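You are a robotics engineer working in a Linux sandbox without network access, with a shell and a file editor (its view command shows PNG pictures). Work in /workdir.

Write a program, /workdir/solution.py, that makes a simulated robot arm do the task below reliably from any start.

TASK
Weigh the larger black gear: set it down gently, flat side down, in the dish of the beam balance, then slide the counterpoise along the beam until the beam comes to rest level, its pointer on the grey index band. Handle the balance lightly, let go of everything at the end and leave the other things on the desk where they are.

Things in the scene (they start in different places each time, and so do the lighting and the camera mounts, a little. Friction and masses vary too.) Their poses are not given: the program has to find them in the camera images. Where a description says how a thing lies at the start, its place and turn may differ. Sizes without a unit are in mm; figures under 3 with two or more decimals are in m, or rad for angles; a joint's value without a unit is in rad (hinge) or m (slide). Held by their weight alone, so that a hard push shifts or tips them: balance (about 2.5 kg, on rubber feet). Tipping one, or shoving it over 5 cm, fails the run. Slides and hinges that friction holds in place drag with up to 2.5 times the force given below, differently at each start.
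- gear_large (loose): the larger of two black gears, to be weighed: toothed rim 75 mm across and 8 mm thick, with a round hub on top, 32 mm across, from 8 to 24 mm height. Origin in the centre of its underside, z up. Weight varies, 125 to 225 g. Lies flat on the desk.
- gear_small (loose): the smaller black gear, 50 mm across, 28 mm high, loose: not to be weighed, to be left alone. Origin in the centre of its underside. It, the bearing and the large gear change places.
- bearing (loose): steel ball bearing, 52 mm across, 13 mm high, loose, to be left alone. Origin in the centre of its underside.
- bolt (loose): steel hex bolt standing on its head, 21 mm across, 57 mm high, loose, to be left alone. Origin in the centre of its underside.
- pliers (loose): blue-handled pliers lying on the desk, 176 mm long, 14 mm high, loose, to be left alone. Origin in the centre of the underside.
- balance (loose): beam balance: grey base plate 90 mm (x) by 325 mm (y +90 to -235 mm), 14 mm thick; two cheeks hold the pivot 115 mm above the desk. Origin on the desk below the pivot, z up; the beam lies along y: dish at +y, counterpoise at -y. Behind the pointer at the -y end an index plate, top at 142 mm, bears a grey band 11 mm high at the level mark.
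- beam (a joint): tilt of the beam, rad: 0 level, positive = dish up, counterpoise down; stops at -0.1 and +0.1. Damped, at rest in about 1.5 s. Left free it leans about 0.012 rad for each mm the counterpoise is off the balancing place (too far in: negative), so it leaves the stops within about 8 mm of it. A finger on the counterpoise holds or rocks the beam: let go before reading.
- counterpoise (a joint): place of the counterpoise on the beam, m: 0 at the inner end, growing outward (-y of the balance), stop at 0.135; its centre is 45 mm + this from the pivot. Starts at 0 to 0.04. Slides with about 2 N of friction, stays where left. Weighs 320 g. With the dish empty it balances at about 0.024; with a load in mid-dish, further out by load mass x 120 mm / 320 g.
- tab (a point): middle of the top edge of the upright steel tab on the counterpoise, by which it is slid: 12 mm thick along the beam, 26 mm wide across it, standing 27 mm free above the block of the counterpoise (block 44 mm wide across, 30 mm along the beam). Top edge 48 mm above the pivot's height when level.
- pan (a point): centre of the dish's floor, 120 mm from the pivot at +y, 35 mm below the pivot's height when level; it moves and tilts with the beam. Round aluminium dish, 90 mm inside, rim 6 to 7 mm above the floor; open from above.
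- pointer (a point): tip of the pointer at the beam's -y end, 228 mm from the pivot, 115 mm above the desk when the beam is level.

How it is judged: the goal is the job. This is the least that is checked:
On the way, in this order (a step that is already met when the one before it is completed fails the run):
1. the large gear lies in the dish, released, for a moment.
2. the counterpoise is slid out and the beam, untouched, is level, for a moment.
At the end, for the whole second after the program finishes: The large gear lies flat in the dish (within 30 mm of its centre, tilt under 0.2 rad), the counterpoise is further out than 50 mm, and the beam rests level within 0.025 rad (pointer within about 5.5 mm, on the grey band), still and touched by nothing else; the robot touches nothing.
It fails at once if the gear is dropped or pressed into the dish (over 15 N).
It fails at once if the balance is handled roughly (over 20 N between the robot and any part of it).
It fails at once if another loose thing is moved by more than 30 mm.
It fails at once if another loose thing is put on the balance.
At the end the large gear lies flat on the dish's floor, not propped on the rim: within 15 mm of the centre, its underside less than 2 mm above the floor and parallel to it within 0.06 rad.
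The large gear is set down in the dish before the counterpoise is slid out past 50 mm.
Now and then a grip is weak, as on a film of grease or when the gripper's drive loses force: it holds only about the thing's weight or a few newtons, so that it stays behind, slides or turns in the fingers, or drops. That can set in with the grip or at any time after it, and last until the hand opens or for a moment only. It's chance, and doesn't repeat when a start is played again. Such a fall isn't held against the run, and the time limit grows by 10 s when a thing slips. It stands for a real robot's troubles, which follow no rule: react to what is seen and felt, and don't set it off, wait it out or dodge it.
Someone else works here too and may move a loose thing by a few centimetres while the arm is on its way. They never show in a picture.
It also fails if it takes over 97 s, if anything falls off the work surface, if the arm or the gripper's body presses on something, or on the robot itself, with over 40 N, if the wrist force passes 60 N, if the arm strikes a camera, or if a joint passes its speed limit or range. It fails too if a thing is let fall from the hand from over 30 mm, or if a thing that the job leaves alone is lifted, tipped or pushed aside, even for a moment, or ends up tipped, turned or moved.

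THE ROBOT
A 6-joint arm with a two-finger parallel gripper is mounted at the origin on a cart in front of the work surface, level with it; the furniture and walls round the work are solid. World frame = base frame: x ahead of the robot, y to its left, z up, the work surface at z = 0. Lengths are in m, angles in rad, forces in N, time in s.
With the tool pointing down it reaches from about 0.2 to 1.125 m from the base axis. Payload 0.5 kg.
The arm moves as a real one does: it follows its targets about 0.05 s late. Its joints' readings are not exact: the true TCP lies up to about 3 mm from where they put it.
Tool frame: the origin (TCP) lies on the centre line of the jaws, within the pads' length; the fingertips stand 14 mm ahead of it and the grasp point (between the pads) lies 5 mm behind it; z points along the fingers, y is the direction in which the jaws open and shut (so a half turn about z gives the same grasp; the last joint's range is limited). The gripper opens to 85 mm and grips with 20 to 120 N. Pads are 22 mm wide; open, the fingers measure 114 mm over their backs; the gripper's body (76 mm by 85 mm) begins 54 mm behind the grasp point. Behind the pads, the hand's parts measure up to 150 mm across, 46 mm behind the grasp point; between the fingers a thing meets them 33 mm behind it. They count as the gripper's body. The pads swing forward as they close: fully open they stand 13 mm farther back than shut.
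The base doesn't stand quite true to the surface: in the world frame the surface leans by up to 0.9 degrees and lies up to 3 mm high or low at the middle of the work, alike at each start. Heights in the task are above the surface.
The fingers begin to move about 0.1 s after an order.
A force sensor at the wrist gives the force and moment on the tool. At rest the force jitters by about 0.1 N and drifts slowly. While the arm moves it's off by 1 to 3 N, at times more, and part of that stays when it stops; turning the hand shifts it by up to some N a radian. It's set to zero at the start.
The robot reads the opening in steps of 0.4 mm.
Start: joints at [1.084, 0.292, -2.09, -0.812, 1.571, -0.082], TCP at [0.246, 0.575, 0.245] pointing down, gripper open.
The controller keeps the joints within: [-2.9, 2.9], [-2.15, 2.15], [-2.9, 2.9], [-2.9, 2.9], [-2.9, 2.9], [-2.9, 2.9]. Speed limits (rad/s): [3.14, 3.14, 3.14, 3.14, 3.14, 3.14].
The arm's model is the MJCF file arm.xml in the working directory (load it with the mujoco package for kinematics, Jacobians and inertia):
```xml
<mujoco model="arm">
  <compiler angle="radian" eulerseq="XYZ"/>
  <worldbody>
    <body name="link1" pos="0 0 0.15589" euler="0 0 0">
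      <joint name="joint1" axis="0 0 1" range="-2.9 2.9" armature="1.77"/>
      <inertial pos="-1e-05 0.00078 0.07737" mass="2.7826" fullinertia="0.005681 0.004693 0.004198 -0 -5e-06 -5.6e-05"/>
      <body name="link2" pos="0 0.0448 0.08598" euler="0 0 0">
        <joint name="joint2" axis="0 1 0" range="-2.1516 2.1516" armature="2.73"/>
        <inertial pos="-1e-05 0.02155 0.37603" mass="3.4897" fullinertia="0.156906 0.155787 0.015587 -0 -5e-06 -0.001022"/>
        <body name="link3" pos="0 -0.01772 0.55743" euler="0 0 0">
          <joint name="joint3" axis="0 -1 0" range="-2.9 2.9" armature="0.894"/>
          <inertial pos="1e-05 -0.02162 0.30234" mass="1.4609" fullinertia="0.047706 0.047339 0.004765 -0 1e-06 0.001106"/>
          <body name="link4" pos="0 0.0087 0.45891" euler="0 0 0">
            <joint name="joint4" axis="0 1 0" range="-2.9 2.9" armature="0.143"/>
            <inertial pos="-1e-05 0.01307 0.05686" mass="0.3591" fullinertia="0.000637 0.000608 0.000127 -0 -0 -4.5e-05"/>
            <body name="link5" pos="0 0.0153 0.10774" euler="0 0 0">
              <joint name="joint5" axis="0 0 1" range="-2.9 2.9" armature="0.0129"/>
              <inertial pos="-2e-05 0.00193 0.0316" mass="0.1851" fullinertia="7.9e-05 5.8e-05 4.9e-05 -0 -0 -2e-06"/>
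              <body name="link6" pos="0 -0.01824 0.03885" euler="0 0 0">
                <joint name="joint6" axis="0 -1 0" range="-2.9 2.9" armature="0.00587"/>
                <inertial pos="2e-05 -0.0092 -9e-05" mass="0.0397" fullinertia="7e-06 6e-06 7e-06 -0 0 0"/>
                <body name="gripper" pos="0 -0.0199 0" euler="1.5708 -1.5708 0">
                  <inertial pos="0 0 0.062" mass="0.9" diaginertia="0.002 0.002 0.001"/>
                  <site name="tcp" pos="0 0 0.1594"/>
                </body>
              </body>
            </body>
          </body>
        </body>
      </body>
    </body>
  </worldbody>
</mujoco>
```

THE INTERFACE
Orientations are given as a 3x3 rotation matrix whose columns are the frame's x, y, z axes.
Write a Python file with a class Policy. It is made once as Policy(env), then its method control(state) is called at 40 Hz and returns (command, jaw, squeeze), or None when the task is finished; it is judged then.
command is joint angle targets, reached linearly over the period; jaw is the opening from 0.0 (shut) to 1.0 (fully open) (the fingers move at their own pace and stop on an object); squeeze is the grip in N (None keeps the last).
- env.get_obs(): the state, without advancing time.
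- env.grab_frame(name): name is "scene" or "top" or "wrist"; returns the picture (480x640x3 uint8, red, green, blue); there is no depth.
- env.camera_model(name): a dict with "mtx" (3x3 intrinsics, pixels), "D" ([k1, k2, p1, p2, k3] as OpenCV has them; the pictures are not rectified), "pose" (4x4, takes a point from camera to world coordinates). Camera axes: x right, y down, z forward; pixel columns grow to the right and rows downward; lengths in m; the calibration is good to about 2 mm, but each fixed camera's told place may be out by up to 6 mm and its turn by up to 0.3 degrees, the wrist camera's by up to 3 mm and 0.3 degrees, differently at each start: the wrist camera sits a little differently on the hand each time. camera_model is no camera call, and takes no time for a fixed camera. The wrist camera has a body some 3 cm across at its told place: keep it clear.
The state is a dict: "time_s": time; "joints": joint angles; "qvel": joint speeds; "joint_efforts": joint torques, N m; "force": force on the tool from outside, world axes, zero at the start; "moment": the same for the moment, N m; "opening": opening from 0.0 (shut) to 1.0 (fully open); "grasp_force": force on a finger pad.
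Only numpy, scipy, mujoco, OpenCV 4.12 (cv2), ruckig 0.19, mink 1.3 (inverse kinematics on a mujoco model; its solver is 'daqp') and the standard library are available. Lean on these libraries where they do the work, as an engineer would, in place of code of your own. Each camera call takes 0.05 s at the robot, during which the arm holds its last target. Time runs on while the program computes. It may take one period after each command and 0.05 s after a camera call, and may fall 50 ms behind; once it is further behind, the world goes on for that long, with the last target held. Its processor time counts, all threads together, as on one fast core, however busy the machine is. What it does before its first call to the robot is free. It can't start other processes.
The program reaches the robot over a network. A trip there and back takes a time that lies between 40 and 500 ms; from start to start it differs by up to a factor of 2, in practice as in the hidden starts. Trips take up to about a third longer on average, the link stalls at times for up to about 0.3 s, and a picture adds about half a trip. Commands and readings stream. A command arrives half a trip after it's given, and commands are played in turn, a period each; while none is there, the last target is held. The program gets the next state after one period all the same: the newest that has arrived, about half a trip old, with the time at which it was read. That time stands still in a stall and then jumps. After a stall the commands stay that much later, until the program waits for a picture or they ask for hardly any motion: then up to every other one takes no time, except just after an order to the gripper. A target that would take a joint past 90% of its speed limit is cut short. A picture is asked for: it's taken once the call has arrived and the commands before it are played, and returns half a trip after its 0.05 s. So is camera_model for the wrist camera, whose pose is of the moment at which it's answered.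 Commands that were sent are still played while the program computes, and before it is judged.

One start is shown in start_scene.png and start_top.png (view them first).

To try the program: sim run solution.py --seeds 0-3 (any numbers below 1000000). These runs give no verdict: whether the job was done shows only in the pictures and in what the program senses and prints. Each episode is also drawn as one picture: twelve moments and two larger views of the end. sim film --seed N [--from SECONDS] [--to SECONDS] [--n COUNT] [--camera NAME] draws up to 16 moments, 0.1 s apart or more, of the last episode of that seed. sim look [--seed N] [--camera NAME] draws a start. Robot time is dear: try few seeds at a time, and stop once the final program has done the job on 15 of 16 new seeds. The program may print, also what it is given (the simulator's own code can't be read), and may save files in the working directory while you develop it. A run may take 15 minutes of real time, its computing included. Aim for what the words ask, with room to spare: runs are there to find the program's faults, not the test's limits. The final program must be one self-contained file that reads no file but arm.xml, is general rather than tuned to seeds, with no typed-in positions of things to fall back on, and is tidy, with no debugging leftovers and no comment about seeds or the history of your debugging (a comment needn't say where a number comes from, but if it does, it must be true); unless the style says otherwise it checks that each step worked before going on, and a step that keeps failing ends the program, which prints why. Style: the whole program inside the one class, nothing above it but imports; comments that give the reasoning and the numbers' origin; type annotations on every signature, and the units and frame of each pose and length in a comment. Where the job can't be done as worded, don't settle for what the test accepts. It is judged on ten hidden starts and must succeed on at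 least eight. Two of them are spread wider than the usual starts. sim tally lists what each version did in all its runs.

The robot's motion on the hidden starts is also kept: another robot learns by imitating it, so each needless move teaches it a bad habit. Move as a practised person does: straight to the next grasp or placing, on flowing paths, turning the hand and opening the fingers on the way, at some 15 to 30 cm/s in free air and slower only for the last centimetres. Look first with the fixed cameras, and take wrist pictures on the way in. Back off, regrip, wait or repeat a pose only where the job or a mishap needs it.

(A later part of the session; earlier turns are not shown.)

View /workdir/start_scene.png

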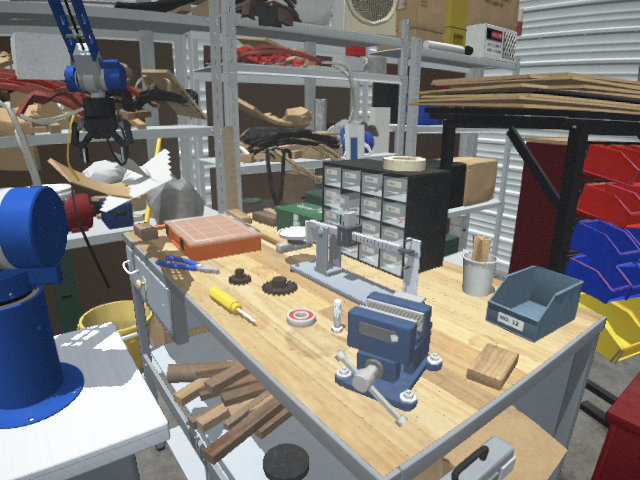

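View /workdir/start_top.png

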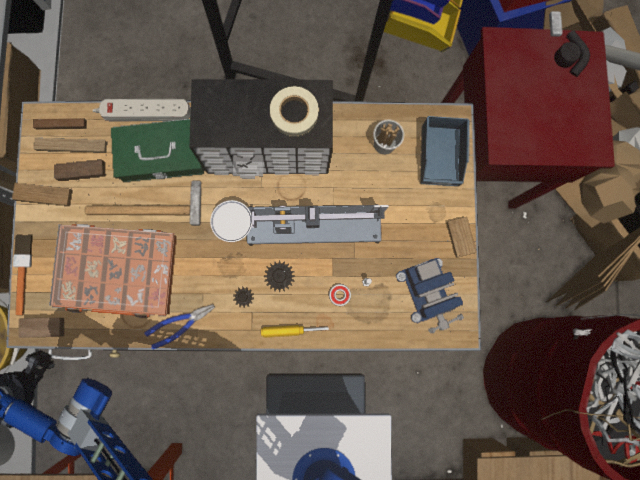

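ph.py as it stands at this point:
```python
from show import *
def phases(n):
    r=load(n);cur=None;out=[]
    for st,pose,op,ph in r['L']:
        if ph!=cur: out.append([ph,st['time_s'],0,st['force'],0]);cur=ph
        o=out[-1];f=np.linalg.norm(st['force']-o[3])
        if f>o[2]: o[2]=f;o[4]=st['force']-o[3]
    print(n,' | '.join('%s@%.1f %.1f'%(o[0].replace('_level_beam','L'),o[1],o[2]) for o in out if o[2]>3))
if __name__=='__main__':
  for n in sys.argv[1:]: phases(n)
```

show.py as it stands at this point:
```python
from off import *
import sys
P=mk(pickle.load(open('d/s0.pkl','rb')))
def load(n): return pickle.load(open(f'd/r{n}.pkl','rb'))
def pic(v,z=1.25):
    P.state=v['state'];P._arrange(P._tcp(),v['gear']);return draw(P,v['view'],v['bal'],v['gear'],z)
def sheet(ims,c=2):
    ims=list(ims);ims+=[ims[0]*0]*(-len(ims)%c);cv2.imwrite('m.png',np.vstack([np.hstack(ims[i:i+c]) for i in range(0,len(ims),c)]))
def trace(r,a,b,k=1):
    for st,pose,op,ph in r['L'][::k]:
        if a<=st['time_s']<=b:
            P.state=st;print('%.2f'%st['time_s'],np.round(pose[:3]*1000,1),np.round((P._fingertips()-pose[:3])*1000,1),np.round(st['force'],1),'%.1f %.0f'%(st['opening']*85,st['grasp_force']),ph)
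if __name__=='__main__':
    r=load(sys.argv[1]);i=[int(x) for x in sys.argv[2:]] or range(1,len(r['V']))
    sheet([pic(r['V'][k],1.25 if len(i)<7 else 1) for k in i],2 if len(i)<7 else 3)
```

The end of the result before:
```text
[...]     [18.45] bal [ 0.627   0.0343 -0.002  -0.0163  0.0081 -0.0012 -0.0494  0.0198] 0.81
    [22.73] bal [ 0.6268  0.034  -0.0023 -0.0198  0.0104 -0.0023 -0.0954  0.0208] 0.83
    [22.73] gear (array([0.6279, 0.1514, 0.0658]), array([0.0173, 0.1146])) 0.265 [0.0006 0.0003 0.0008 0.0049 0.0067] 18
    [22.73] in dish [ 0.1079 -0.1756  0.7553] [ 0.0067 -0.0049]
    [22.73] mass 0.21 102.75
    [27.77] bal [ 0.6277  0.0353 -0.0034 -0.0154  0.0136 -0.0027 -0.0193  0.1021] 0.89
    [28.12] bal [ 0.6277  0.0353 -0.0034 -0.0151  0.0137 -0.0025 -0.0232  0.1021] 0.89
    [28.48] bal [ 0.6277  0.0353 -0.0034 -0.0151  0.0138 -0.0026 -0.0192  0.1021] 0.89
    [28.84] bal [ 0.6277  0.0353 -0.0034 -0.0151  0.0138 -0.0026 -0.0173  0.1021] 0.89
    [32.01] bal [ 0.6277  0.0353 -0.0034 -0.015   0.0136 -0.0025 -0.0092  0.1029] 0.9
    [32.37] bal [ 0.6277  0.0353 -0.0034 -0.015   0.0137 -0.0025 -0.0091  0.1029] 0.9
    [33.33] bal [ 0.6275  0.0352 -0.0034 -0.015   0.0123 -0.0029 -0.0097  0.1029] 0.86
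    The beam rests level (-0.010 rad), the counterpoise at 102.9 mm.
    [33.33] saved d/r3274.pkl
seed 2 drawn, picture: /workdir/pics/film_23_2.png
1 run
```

```bash
cd /workdir; python3 ph.py 5446 2753 3274; python3 -c "
from show import *
trace(load(3274),10.9,12.6,2)
sheet([pic(load(3274)['V'][2]),pic(load(2700)['V'][3])])"
```

View /workdir/m.png

```bash
cd /workdir; sed -n 1,345p solution.py
```

```text
5446 _pick/_fly/_move@0.1 4.6 | _pick/_wait@5.7 7.7 | _place/_fly/_move@6.0 12.7 | _pick/_wait@11.4 3.3 | _place/_fly/_move@11.9 5.7 | _place/_set_down/_move@12.8 4.1 | _place/_let_go/_wait@15.4 5.5 | _check_dish/_move@15.8 3.6 | L/_move@17.1 4.6 | L/_push/_move@18.4 5.0 | L/_push/_move@22.2 4.0
2753 _pick/_fly/_move@0.0 4.0 | _place/_fly/_move@5.7 16.6 | _place/_fly/_move@13.1 5.8 | _place/_set_down/_move@14.0 5.3 | _place/_let_go/_wait@16.5 4.3 | L/_push/_move@19.4 4.7 | L/_push/_move@23.2 3.4
3274 _pick/_fly/_move@0.0 3.8 | _place/_fly/_move@5.1 15.1 | _place/_fly/_move@11.7 4.3 | _recover/_move@12.2 3.2 | _place/_fly/_move@17.4 6.7 | _place/_set_down/_move@18.3 6.3 | _place/_let_go/_wait@20.9 5.7 | _check_dish/_move@21.2 3.8 | L/_push/_move@23.9 5.6 | L/_push/_move@28.7 4.6
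10.93 [619.8 165.5  87.4] [ 0.  -0.   1.9] [-0.4 -0.1  0.1] 48.2 0 _pick/_move
10.98 [619.8 165.5  86.7] [0. 0. 2.] [-0.1  0.2  0. ] 48.2 0 _pick/_move
11.03 [619.8 165.5  85.9] [ 0.  -0.   1.9] [-0.4 -0.1  0.2] 48.2 0 _pick/_move
11.08 [619.8 165.5  85.2] [0.  0.  1.9] [-0.3 -0.   0.4] 48.2 0 _pick/_move
11.13 [619.8 165.5  84.4] [0.  0.  1.9] [-0.4  0.4  0.2] 48.2 0 _pick/_move
11.18 [619.8 165.5  83.7] [0.  0.  1.9] [-0.2  0.1  0.2] 48.2 0 _pick/_move
11.23 [619.8 165.5  82.9] [0.  0.  1.9] [-0.5  0.1  0.2] 48.2 0 _pick/_move
11.28 [619.8 165.5  82.2] [0.  0.  1.8] [-0.7  0.5  0.5] 48.2 0 _pick/_move
11.33 [619.8 165.5  82. ] [ 0.  -0.   1.3] [-0.8 -0.1 -0.1] 48.2 0 _pick/_move
11.38 [619.8 165.5  82. ] [ 0.  -0.   0.5] [-0.4 -0.4 -0.1] 48.2 0 _pick/_wait
11.43 [619.8 165.5  82. ] [-0.1 -0.  -0.1] [-0.2  0.5  0.2] 48.2 0 _pick/_wait
11.48 [619.8 165.5  82. ] [-0.1 -0.  -0.3] [-0.4  0.1  0.1] 48.2 0 _pick/_wait
11.53 [619.8 165.5  82. ] [-0.1 -0.  -0.3] [-0.3  0.   0.1] 48.2 0 _pick/_wait
11.58 [619.8 165.5  82. ] [-0.1 -0.  -0.3] [-0.2 -0.  -0.1] 43.4 0 _pick/_wait
11.63 [619.8 165.5  82. ] [-0.1 -0.  -0.3] [-0.4  0.1  0. ] 36.2 0 _pick/_wait
11.68 [619.7 165.5  82. ] [ 0.1 -0.1 -0.1] [-0.6 -0.3  2.4] 29.1 24 _place/_fly/_move
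11.73 [619.7 165.5  82.3] [ 0.2 -0.  -0.4] [-0.4 -0.3  1.7] 29.1 20 _place/_fly/_move
11.78 [619.6 165.6  83.6] [ 0.3 -0.1 -1.7] [-0.4 -0.4  1.9] 29.1 20 _place/_fly/_move
11.83 [619.3 165.8  86.3] [ 0.6 -0.3 -4.4] [-0.4 -0.4  1.9] 29.1 20 _place/_fly/_move
11.88 [618.8 166.   91. ] [ 1.  -0.5 -9.1] [-0.6 -0.2  2.3] 29.1 20 _place/_fly/_move
11.93 [618.2 166.4  97.1] [  1.6  -1.  -15.1] [0.3 1.4 1.2] 29.5 12 _place/_fly/_move
11.98 [617.4 166.8 104.1] [  1.5  -2.4 -20.7] [-1.   1.8  0.6] 29.9 6 _place/_fly/_move
12.03 [616.7 167.2 111.4] [  1.2  -3.8 -24.1] [-0.9  0.7 -1. ] 29.5 2 _place/_fly/_move
12.08 [615.9 167.6 118.6] [  1.2  -4.2 -24.8] [-0.3  1.9 -0.9] 25.1 0 _place/_fly/_move
12.13 [615.2 168.  125.9] [  1.6  -4.5 -23.8] [ 0.7  0.4 -1.7] 17.1 0 _place/_fly/_move
12.18 [614.7 168.3 130.5] [  1.8  -4.  -19.6] [1.2 0.4 0.1] 9.2 0 _place/_fly/_move
12.23 [614.6 168.3 131.4] [  1.3  -3.1 -11.9] [ 2.  -1.2  0.2] 1.6 0 _recover/_move
12.28 [614.6 168.3 131.7] [ 0.9 -1.9 -4.3] [-0.7 -0.4  1.7] 0.0 0 _recover/_move
12.33 [614.6 168.3 133. ] [ 0.9 -0.8 -0.4] [-0.   0.6  1.8] 0.0 0 _recover/_move
12.38 [614.6 168.3 135.7] [ 0.8 -0.4 -1.8] [-0.4  0.4  0.7] 0.0 0 _recover/_move
12.43 [614.6 168.3 139.3] [ 0.3 -0.3 -5.8] [-0.3  0.2 -0.2] 4.8 0 _recover/_move
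12.48 [614.6 168.3 143.2] [-0.4 -0.4 -9.3] [ 0.  -0.5 -0.6] 11.9 0 _recover/_move
12.53 [614.6 168.3 146.9] [ -1.2  -0.5 -11.1] [-0.1 -0.2 -1.3] 19.5 0 _recover/_move
12.58 [614.6 168.3 149.6] [ -2.1  -0.6 -10.8] [-0.3 -0.4 -0.9] 27.1 0 _recover/_move
```

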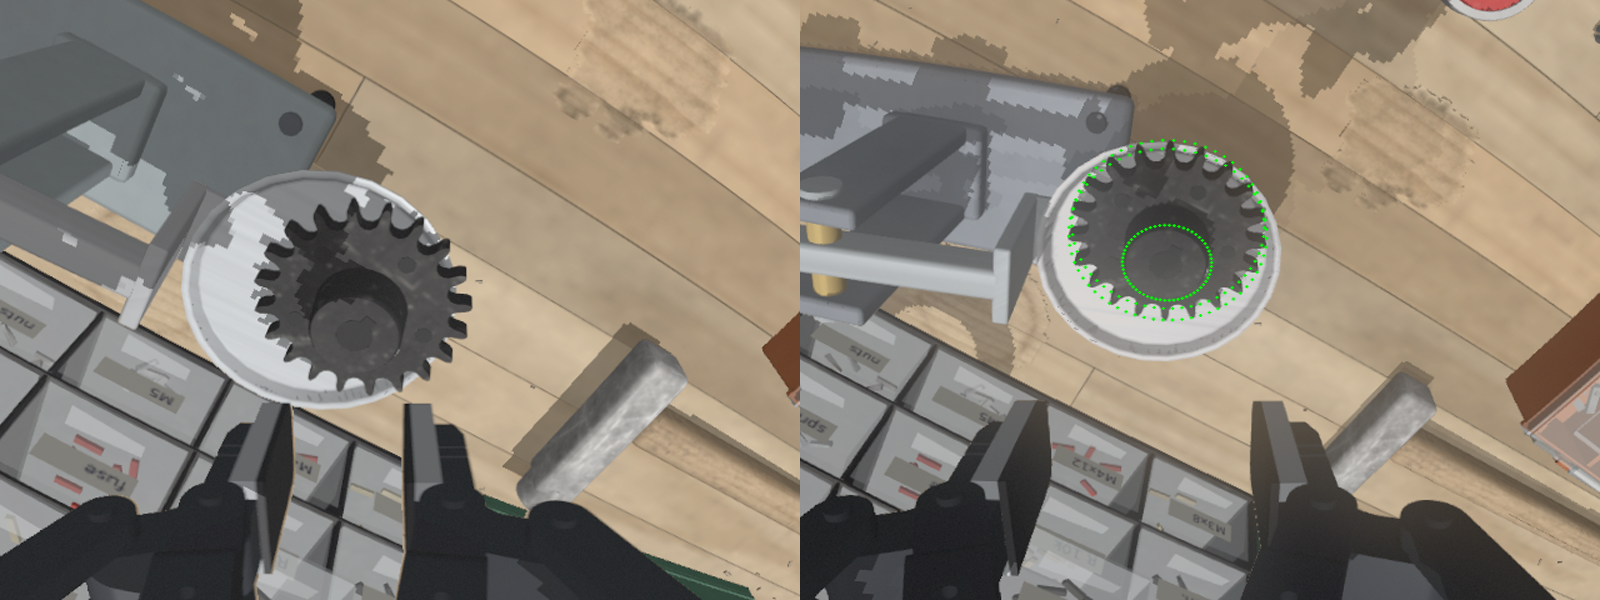

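```text
from collections.abc import Callable, Generator, Sequence
from itertools import product
from typing import Any

import cv2
import mink
import mujoco
import numpy as np
import ruckig
from scipy.interpolate import BSpline
from scipy.spatial.transform import Rotation


class Policy:
    """Weighs the large gear on the beam balance.

    The gear is picked by its hub and set down by feel. The open jaws then straddle the
    counterpoise's tab and push it with one pad (the least grip, 20 N, is already all that the
    balance may bear); between pushes the wrist camera reads the tilt of the free beam.

    Lengths are in m, angles in rad, forces in N, and all is in the world frame unless noted.
      hand pose: [x, y, z, heading, rx, ry, lean]. xyz lies midway between the fingertips, heading
          is the azimuth of the camera's side, lean tips the hand towards that side about the jaw
          axis, and (rx, ry) is a rotation vector that tips the whole.
      balance:   [x, y, z, rx, ry, yaw, tilt of the beam, place of the counterpoise].
      gear:      4x4, gear frame (centre of its underside, z up) to world.
      view:      a camera model (its "pose": camera to world) with its "image".
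    """

    Steps = Generator[np.ndarray, None, Any]  # yields joint targets, one a period

    PERIOD = 0.025  # s
    SPEED = 0.28  # m/s in free air
    WRIST_RANGE = 2.78  # rad of the last joint's 2.9; the rest is for the hand's tipping
    FULL_OPENING = 0.085
    OPENING = 0.048  # 8 mm either side of the hub, and room for the tab to swing between the pads
    # The pads swing forward as they squeeze and press the gear down with about a third of the grip,
    # so a gear that lies on the balance is taken with the least grip there is.
    FIRM, GENTLE = 40.0, 20.0
    TIP = 0.013  # fingertips ahead of the TCP: 14 mm shut, about 1 mm less on the hub
    # With the camera on the robot's side and the hand leaning that way, the hand hardly reaches
    # past the dish towards the furniture behind, and the camera sees the beam from the side.
    LEAN = 0.22
    GRIP_HEIGHT = 0.0135  # fingertips over the gear's underside: a pad's low corner clears the rim by 3 mm
    PUSH_HEIGHT = 0.031  # fingertips in the beam's frame: 10 mm over the block, 17 mm down the tab
    TEETH = 20  # counted in wrist pictures
    GEAR_RADIUS = 0.0375  # of the gear's teeth
    TURNS = (0.0, -0.14, 0.14, -0.28, 0.28, -0.42, 0.42)  # tried for a gear that may not lie flat
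    STOP = 0.1  # rad, the beam's stops
    TILT_PER_SLIDE = 12.0  # rad/m
    LEVEL = 0.012  # rad; half of what the grey band allows
    TILT, SLIDE = 6, 7  # places in the balance vector

    # Boxes of the balance as (body, x0, x1, y0, y1, z0, z1), mm in that body's frame. What the task
    # does not give was measured by fitting this model to wrist pictures from many sides.
    BOXES = (
        ("balance", -45, 45, -235, 90, 4, 14),  # base plate, on its feet
        ("balance", -22.7, -15.4, -18, 18, 14, 125.7),  # cheeks
        ("balance", 15.4, 22.7, -18, 18, 14, 125.7),
        ("balance", 15.5, 21.5, -235.7, -204, 14, 142),  # index plate
        ("beam", -5.7, 5.7, -204, 66, -7.2, 8.7),  # bar
        ("beam", -5.8, 5.8, -217, -204, -2, 3.2),  # pointer
        ("beam", -6.8, 13.7, -229, -217, -2, 2.1),
        ("beam", -15, 15, 63, 69, -43, 9),  # the dish's hanger
        ("poise", -21.7, 21.7, -15, 15, -21, 21),  # block
        ("poise", -13, 13, -6, 6, 21, 48),  # tab
    )
    BEVEL = 0.0015  # radius of the boxes' edges
    RIM_RADIUS, RIM_HEIGHT = 0.0486, -0.0283  # outer top edge of the dish, beam frame

    def __init__(self, env: Any) -> None:
        self.env = env
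        self.arm = mujoco.MjModel.from_xml_path("arm.xml")
        self.arm_data = mujoco.MjData(self.arm)
        self.ik = mink.Configuration(self.arm)
        self.ik_task = mink.FrameTask("tcp", "site", position_cost=1.0, orientation_cost=0.3)
        self.ik_limits = [mink.ConfigurationLimit(self.arm, min_distance_from_limits=0.02)]
        self._build_scene()

        self.state = env.get_obs()
        self.stale = 0  # periods since the last new reading
        self.pace = 0.0  # m/s, handed on from one move to the next
        self.ik.update(self.state["joints"])
        tcp = self._tcp()
        self.wrist_lens = env.camera_model("wrist")
        self.mount = np.linalg.inv(tcp) @ self.wrist_lens["pose"]  # camera to tool frame
        self.pose = np.r_[tcp[:3, 3] + self.TIP * tcp[:3, 2], np.arctan2(tcp[1, 0], tcp[0, 0]), 0, 0, 0]
        self.opening, self.squeeze = self.FULL_OPENING, self.FIRM
        self.balance = np.zeros(8)
        self.heaves: list[float] = []  # upward wrist force, one reading a period
        self.carry: slice | None = None  # those of them taken with the gear in hand
        self.error = 0.0  # how much further out the camera sees the tab than a pad feels it
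        self.steps = self._job()

    def control(self, state: dict) -> tuple[np.ndarray, float, float] | None:
        self.stale = 0 if state["time_s"] > self.state["time_s"] else self.stale + 1
        self.state = state
        self.heaves.append(state["force"][2])
        try:
            return next(self.steps), self.opening / self.FULL_OPENING, self.squeeze
        except StopIteration:
            return None
        except RuntimeError as reason:
            print(f"Giving up: {reason}")
            return None

    # ---------------------------------------------------------------- the job

    def _job(self) -> Steps:
        top = self._look("top")
        self.balance = self._find_balance(top)
        gear = self._match_teeth(top, [self._frame([0.55, 0, 0])], 0.45)  # all the desk in easy reach
        if gear is None:
            raise RuntimeError("the large gear is not in the top picture")
        self.clutter = self._map_clutter(top, gear)
        # The last joint falls short of a half turn either way, so the camera gets to the robot's
        # side by turning the way that leaves the jaws best in line with the beam.
        along = self._at("beam", [0, -0.13, 0], self.balance)
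        self.turn = -1 if self.balance[5] - self._arm_azimuth(along) > 0.1 else 1
        self.opening = self.OPENING

        for _ in range(6):
            if not self._in_dish(gear):
                gear = yield from self._pick(gear)
                if not (yield from self._place(gear)):
                    gear = yield from self._recover()
                    continue
            gear = yield from self._check_dish()
            if self._in_dish(gear):
                yield from self._level_beam()
                return
        raise RuntimeError("the gear would not stay in the hand or lie flat in the dish")

    def _pick(self, gear: np.ndarray) -> Steps:
        """Closes the jaws on the hub; returns the gear's pose as last seen."""
        for _ in range(4):
            yield from self._fly(self._raised(self._choose_grasp(gear), 0.06))
            seen = self._find_gear(self._look("wrist"), [gear], 0.1)
            if seen is None:
                gear = yield from self._recover()
                continue
            moved, gear = np.linalg.norm(seen[:2, 3] - gear[:2, 3]), seen
            if moved > 0.06:  # too far to put right on the way down
                continue
            grasp = self._choose_grasp(gear, self.pose[3])
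            room = self._room(grasp)
            if room < -0.004:  # the hand's model is about that much too large
                raise RuntimeError("the gear lies too far under the balance for the hand to reach it")
            path = [self._raised(grasp, 0.06 if moved > 0.015 else 0.04), self._raised(grasp, 0.025), grasp]
            speed, finish = (0.16, 0.045) if room > 0.005 else (0.03, 0.015)
            if (yield from self._move(path, speed, (0.012, finish), limit=7.0)):
                self.opening, self.squeeze = 0.0, self.GENTLE if gear[2, 3] > 0.04 else self.FIRM
                yield from self._wait(0.9, lambda: self.state["grasp_force"] > 0.6 * self.squeeze)
                if not self._dropped():
                    return gear
                yield from self._let_go()
            print("The jaws missed the hub; looking again.")
            yield from self._move([self._raised(self.pose, 0.06)])
        raise RuntimeError("the gear could not be grasped")

    def _place(self, gear: np.ndarray) -> Steps:
        """Carries the gear to the dish and lets it go there; returns False if it was lost on the way."""
        in_hand = np.linalg.inv(self._tcp()) @ gear  # gear to tool frame
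        grasped = len(self.heaves)
        for attempt in range(3):
            # From here the camera sees the dish past the gear. Like the way down, the place keeps to
            # the robot's side, since furniture may stand right behind the dish.
            over = self._pose_in_dish()
            over[:3] = self._at("beam", [-0.02, 0.13, 0.038], self.balance)
            if not (yield from self._fly(over, in_hand)):
                return False
            view = self._look("wrist")
            if self._dropped():
                return False
            # A weak grip lets the gear sink, or turn about the jaw axis at the pads, 7 mm past the TCP.
            turns = [self._frame([0, 0, 0.007], [0, a, 0]) @ self._frame([0, 0, -0.007]) for a in self.TURNS]
            held = self._find_gear(view, [self._tcp() @ turn @ in_hand for turn in turns], 0.012)
            if held is not None:
                in_hand = np.linalg.inv(self._tcp()) @ held
            expected = self.balance[:2]
            self._track_balance(view, self._tcp() @ in_hand, doubt=0.018)
            if np.linalg.norm(self.balance[:2] - expected) > 0.03 and attempt == 0:
                continue  # moved too far to put right on the way down
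            if (yield from self._set_down(in_hand, attempt)):
                self.carry = slice(grasped, len(self.heaves))
                yield from self._let_go()
                return True
            if self._dropped():
                return False
            print("The gear met something above the dish's floor; looking again.")
        raise RuntimeError("the gear cannot be brought down into the dish")

    def _set_down(self, in_hand: np.ndarray, attempt: int) -> Steps:
        """Lowers the gear into the dish; returns whether it got to the floor.

        Gear and dish were seen in one picture, so the camera's own error cancels. The gear pushes the
        dish down to its stop, so the hand is tipped to suit that and follows the dish's swing.
        """
        down, floor = self._pose_in_dish(in_hand), self._pan()[:3, :3]
        rise = 0.12 * (self.balance[self.TILT] + self.STOP)  # of the dish above its stop
        near = 0.001 + 0.002 * attempt  # towards the robot, further if something behind the dish was in the way
        offsets = ((-0.012, 0.004 + 0.2 * rise, 0.024 + rise), (-near, 0.001 + 0.2 * rise, 0.016 + rise),
                   (-near, 0.1 * rise, 0.008 + rise / 2), (-near, 0, 0.004), (-near, 0, -0.005))  # in the dish's frame
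        *path, below = (down + np.r_[floor @ offset, 0, 0, 0, 0] for offset in offsets)
        # At 5 mm/s the force builds to only some 5 N by the time the news of the touch has acted.
        if (yield from self._move(path, 0.12, (0.006, 0.02), end=0.005, limit=4.5, until=self._dropped)):
            yield from self._move([below], 0.005, limit=2.2, until=self._dropped)
        return not self._dropped() and self.pose[2] - down[2] < 0.005 + 0.003 * attempt

    def _check_dish(self) -> Steps:
        """Heads for the tab, stopping where both it and the dish show; returns the gear's pose."""
        midway = self._pose_at_tab(0.0, -self.STOP)
        midway[:3] = self._at("balance", [0, 0.02, 0.205], self.balance)
        midway[3] = self._heading(midway[:3])
        rise = max(0.19 - self.pose[2], 0.0)
        yield from self._move([self._raised(self.pose, rise / 2), self._raised(self.pose, rise), midway])
        yield from self._wait(0.1)
        view = self._look("wrist")
        self.balance[self.TILT] = -self.STOP
        self._track_balance(view, self._pan(), doubt=0.006)
        gear = self._find_gear(view, [self._pan()], 0.04)
        return (yield from self._recover()) if gear is None else gear

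    def _recover(self) -> Steps:
        """Finds the gear again after a mishap, looking from ever higher up; returns its pose."""
        print("The gear is not where it should be; looking for it.")
        self.opening = self.OPENING
        for name, height in (("wrist", max(0.075, self.pose[2] + 0.02)), ("wrist", 0.22), ("top", 0.22), ("wrist", 0.32)):
            if height > self.pose[2]:
                yield from self._move([self._raised(self.pose, height - self.pose[2])])
                yield from self._wait(0.5)  # for the gear to come to rest
            view = self._look(name)
            planes = [self._frame(np.r_[self.pose[:2], self.balance[2] + z]) for z in (0, 0.014)]  # desk, base plate
            gear = self._match_teeth(view, planes + [self._pan()], 0.3)
            if gear is not None and name == "wrist":  # it may have come to lie on the edge of something
                gear = self._find_gear(view, [gear @ self._frame([0, 0, 0], [a, b, 0]) for a, b in product(self.TURNS, repeat=2)], 0.009)
            if gear is not None:
                return gear
        raise RuntimeError("the gear is nowhere to be seen")

    def _level_beam(self) -> Steps:
        """Slides the counterpoise until the free beam rests level."""
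        goal = 0.024 + self._guess_mass() * 0.12 / 0.32
        low, high = 0.055, 0.135  # the balancing place lies between these
        astride = False
        for _ in range(10):
            if not astride:
                rest = self._rest_pose()
                astride = yield from self._move([self._raised(rest, 0.035), self._raised(rest, 0.02), rest], 0.2, (0.01, 0.06), limit=6.0)
            if astride:
                yield from self._push(goal)
                tilt = yield from self._read_beam()
            if not astride or abs(tilt) < self.LEVEL:
                # From above the tab the fingers hide nothing and can touch nothing: the last word.
                astride = False
                yield from self._move([self._raised(self.pose, 0.04)], 0.15)
                yield from self._wait(0.1)
                self._track_balance(self._look("wrist"), None)
                tilt = self.balance[self.TILT]
                if abs(tilt) < self.LEVEL + 0.005:
                    print(f"The beam rests level ({tilt:+.3f} rad), the counterpoise at {self.balance[self.SLIDE] * 1000:.1f} mm.")
                    return
            place = self.balance[self.SLIDE]
            if abs(tilt) < self.STOP - 0.005:
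                goal = place - tilt / self.TILT_PER_SLIDE
            elif tilt < 0:  # on a stop it is at least 8 mm off, and seldom more than 16
                low = max(low, place)
                goal = max(min(place + 0.012, (low + high) / 2), goal)
            else:
                high = min(high, place)
                goal = min(max(place - 0.012, (low + high) / 2), goal)
        raise RuntimeError("the beam would not come level")

    def _guess_mass(self) -> float:
        """The gear's mass in kg, good to some 20 g, from the wrist force with and just without it."""
        if self.carry is None:
            return 0.175  # the middle of its range
        free = self.heaves[self.carry.start - 50:self.carry.start - 5] + self.heaves[self.carry.stop + 12:]
        # Late in the carry the dish bears part of the weight if the counterpoise holds it up.
        borne = 0.5 * max(self.balance[self.SLIDE] - 0.016, 0.0) * 0.32 / 0.12
        return float(np.clip((np.median(free) - np.median(self.heaves[self.carry])) / 9.81 + borne, 0.14, 0.21))

    def _push(self, goal: float) -> Steps:
        """Feels for the tab, pushes it from there as far as goal is away, and lets go."""
        tilt, place = self.balance[self.TILT:]
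        way = 1 if goal > place else -1
        ahead = np.r_[-way * self._body("beam", self.balance)[:3, 1], 0, 0, 0, 0]

        def touching() -> bool:
            return self.state["grasp_force"] > 0.15

        def past(pose: np.ndarray) -> float:
            return float(ahead[:3] @ (self._fingertips() - pose[:3]))

        contact = self._pose_at_tab(place - self.error, tilt, way)
        yield from self._move([contact - 0.003 * ahead], 0.1, end=0.008, limit=8.0, until=touching)
        yield from self._move([contact + 0.009 * ahead], 0.008, limit=8.0, until=touching)
        if touching():
            self.error = float(np.clip(self.error - way * past(contact), -0.008, 0.008))
            end = self._pose_at_tab(goal - self.error, tilt, way)
            # Friction in the joints leaves the hand up to 3 mm behind its target, so the last of the push
            # creeps on until the joints read the goal, less the 1.1 mm that passes before a stop acts.
            enough = max(-0.0011, past(end) + 0.0003) if past(end) > -0.002 else -0.0011
            if past(end) > -0.006 or (yield from self._move([end - 0.001 * ahead], 0.08, end=0.006, limit=12.0)):
                yield from self._move([end + 0.007 * ahead], 0.006, limit=8.0, until=lambda: past(end) > enough)
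            self.balance[self.SLIDE] = goal + way * (past(end) + 0.0011)
        yield from self._move([self.pose - 0.007 * ahead, self._rest_pose()], 0.1)

    def _read_beam(self) -> Steps:
        """Waits for the free beam to settle; returns its tilt."""
        yield from self._wait(1.1)
        last = np.inf
        for _ in range(8):
            self._track_balance(self._look("wrist"), None)
            tilt = self.balance[self.TILT]
            if abs(tilt - last) < 0.003:
                return tilt
            last = tilt
            yield from self._wait(0.15)
        raise RuntimeError("the beam does not come to rest")

    def _let_go(self) -> Steps:
        self.opening = self.OPENING
        yield from self._wait(0.8, lambda: self.state["opening"] * self.FULL_OPENING > self.OPENING - 0.006)

    def _dropped(self) -> bool:
        """Whether the jaws are not on the hub, on which they read about 28 mm as the pads give."""
        return not 0.019 < self.state["opening"] * self.FULL_OPENING < 0.036

    def _in_dish(self, gear: np.ndarray) -> bool:
        """The gear has 7.5 mm of play; propped on the rim it would be off centre and tipped by 0.08 rad."""
        local = np.linalg.inv(self._pan()) @ gear
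        return bool(np.hypot(*local[:2, 3]) < 0.01 and abs(local[2, 3]) < 0.006 and np.hypot(*local[:2, 2]) < 0.05)

    # ---------------------------------------------------------------- where the hand should be

    def _arm_azimuth(self, point: np.ndarray) -> float:
        """First joint's angle with the hand over point; the hand is 51 mm left of the arm's plane."""
        return np.arctan2(point[1], point[0]) - np.arcsin(0.051 / np.hypot(*point[:2]))

    def _heading(self, point: np.ndarray) -> float:
        """The reachable heading at point nearest to jaws along the beam, camera on the robot's side."""
        azimuth = self._arm_azimuth(point)
        return np.clip(self.balance[5] + self.turn * np.pi, azimuth - self.WRIST_RANGE, azimuth + self.WRIST_RANGE)
```

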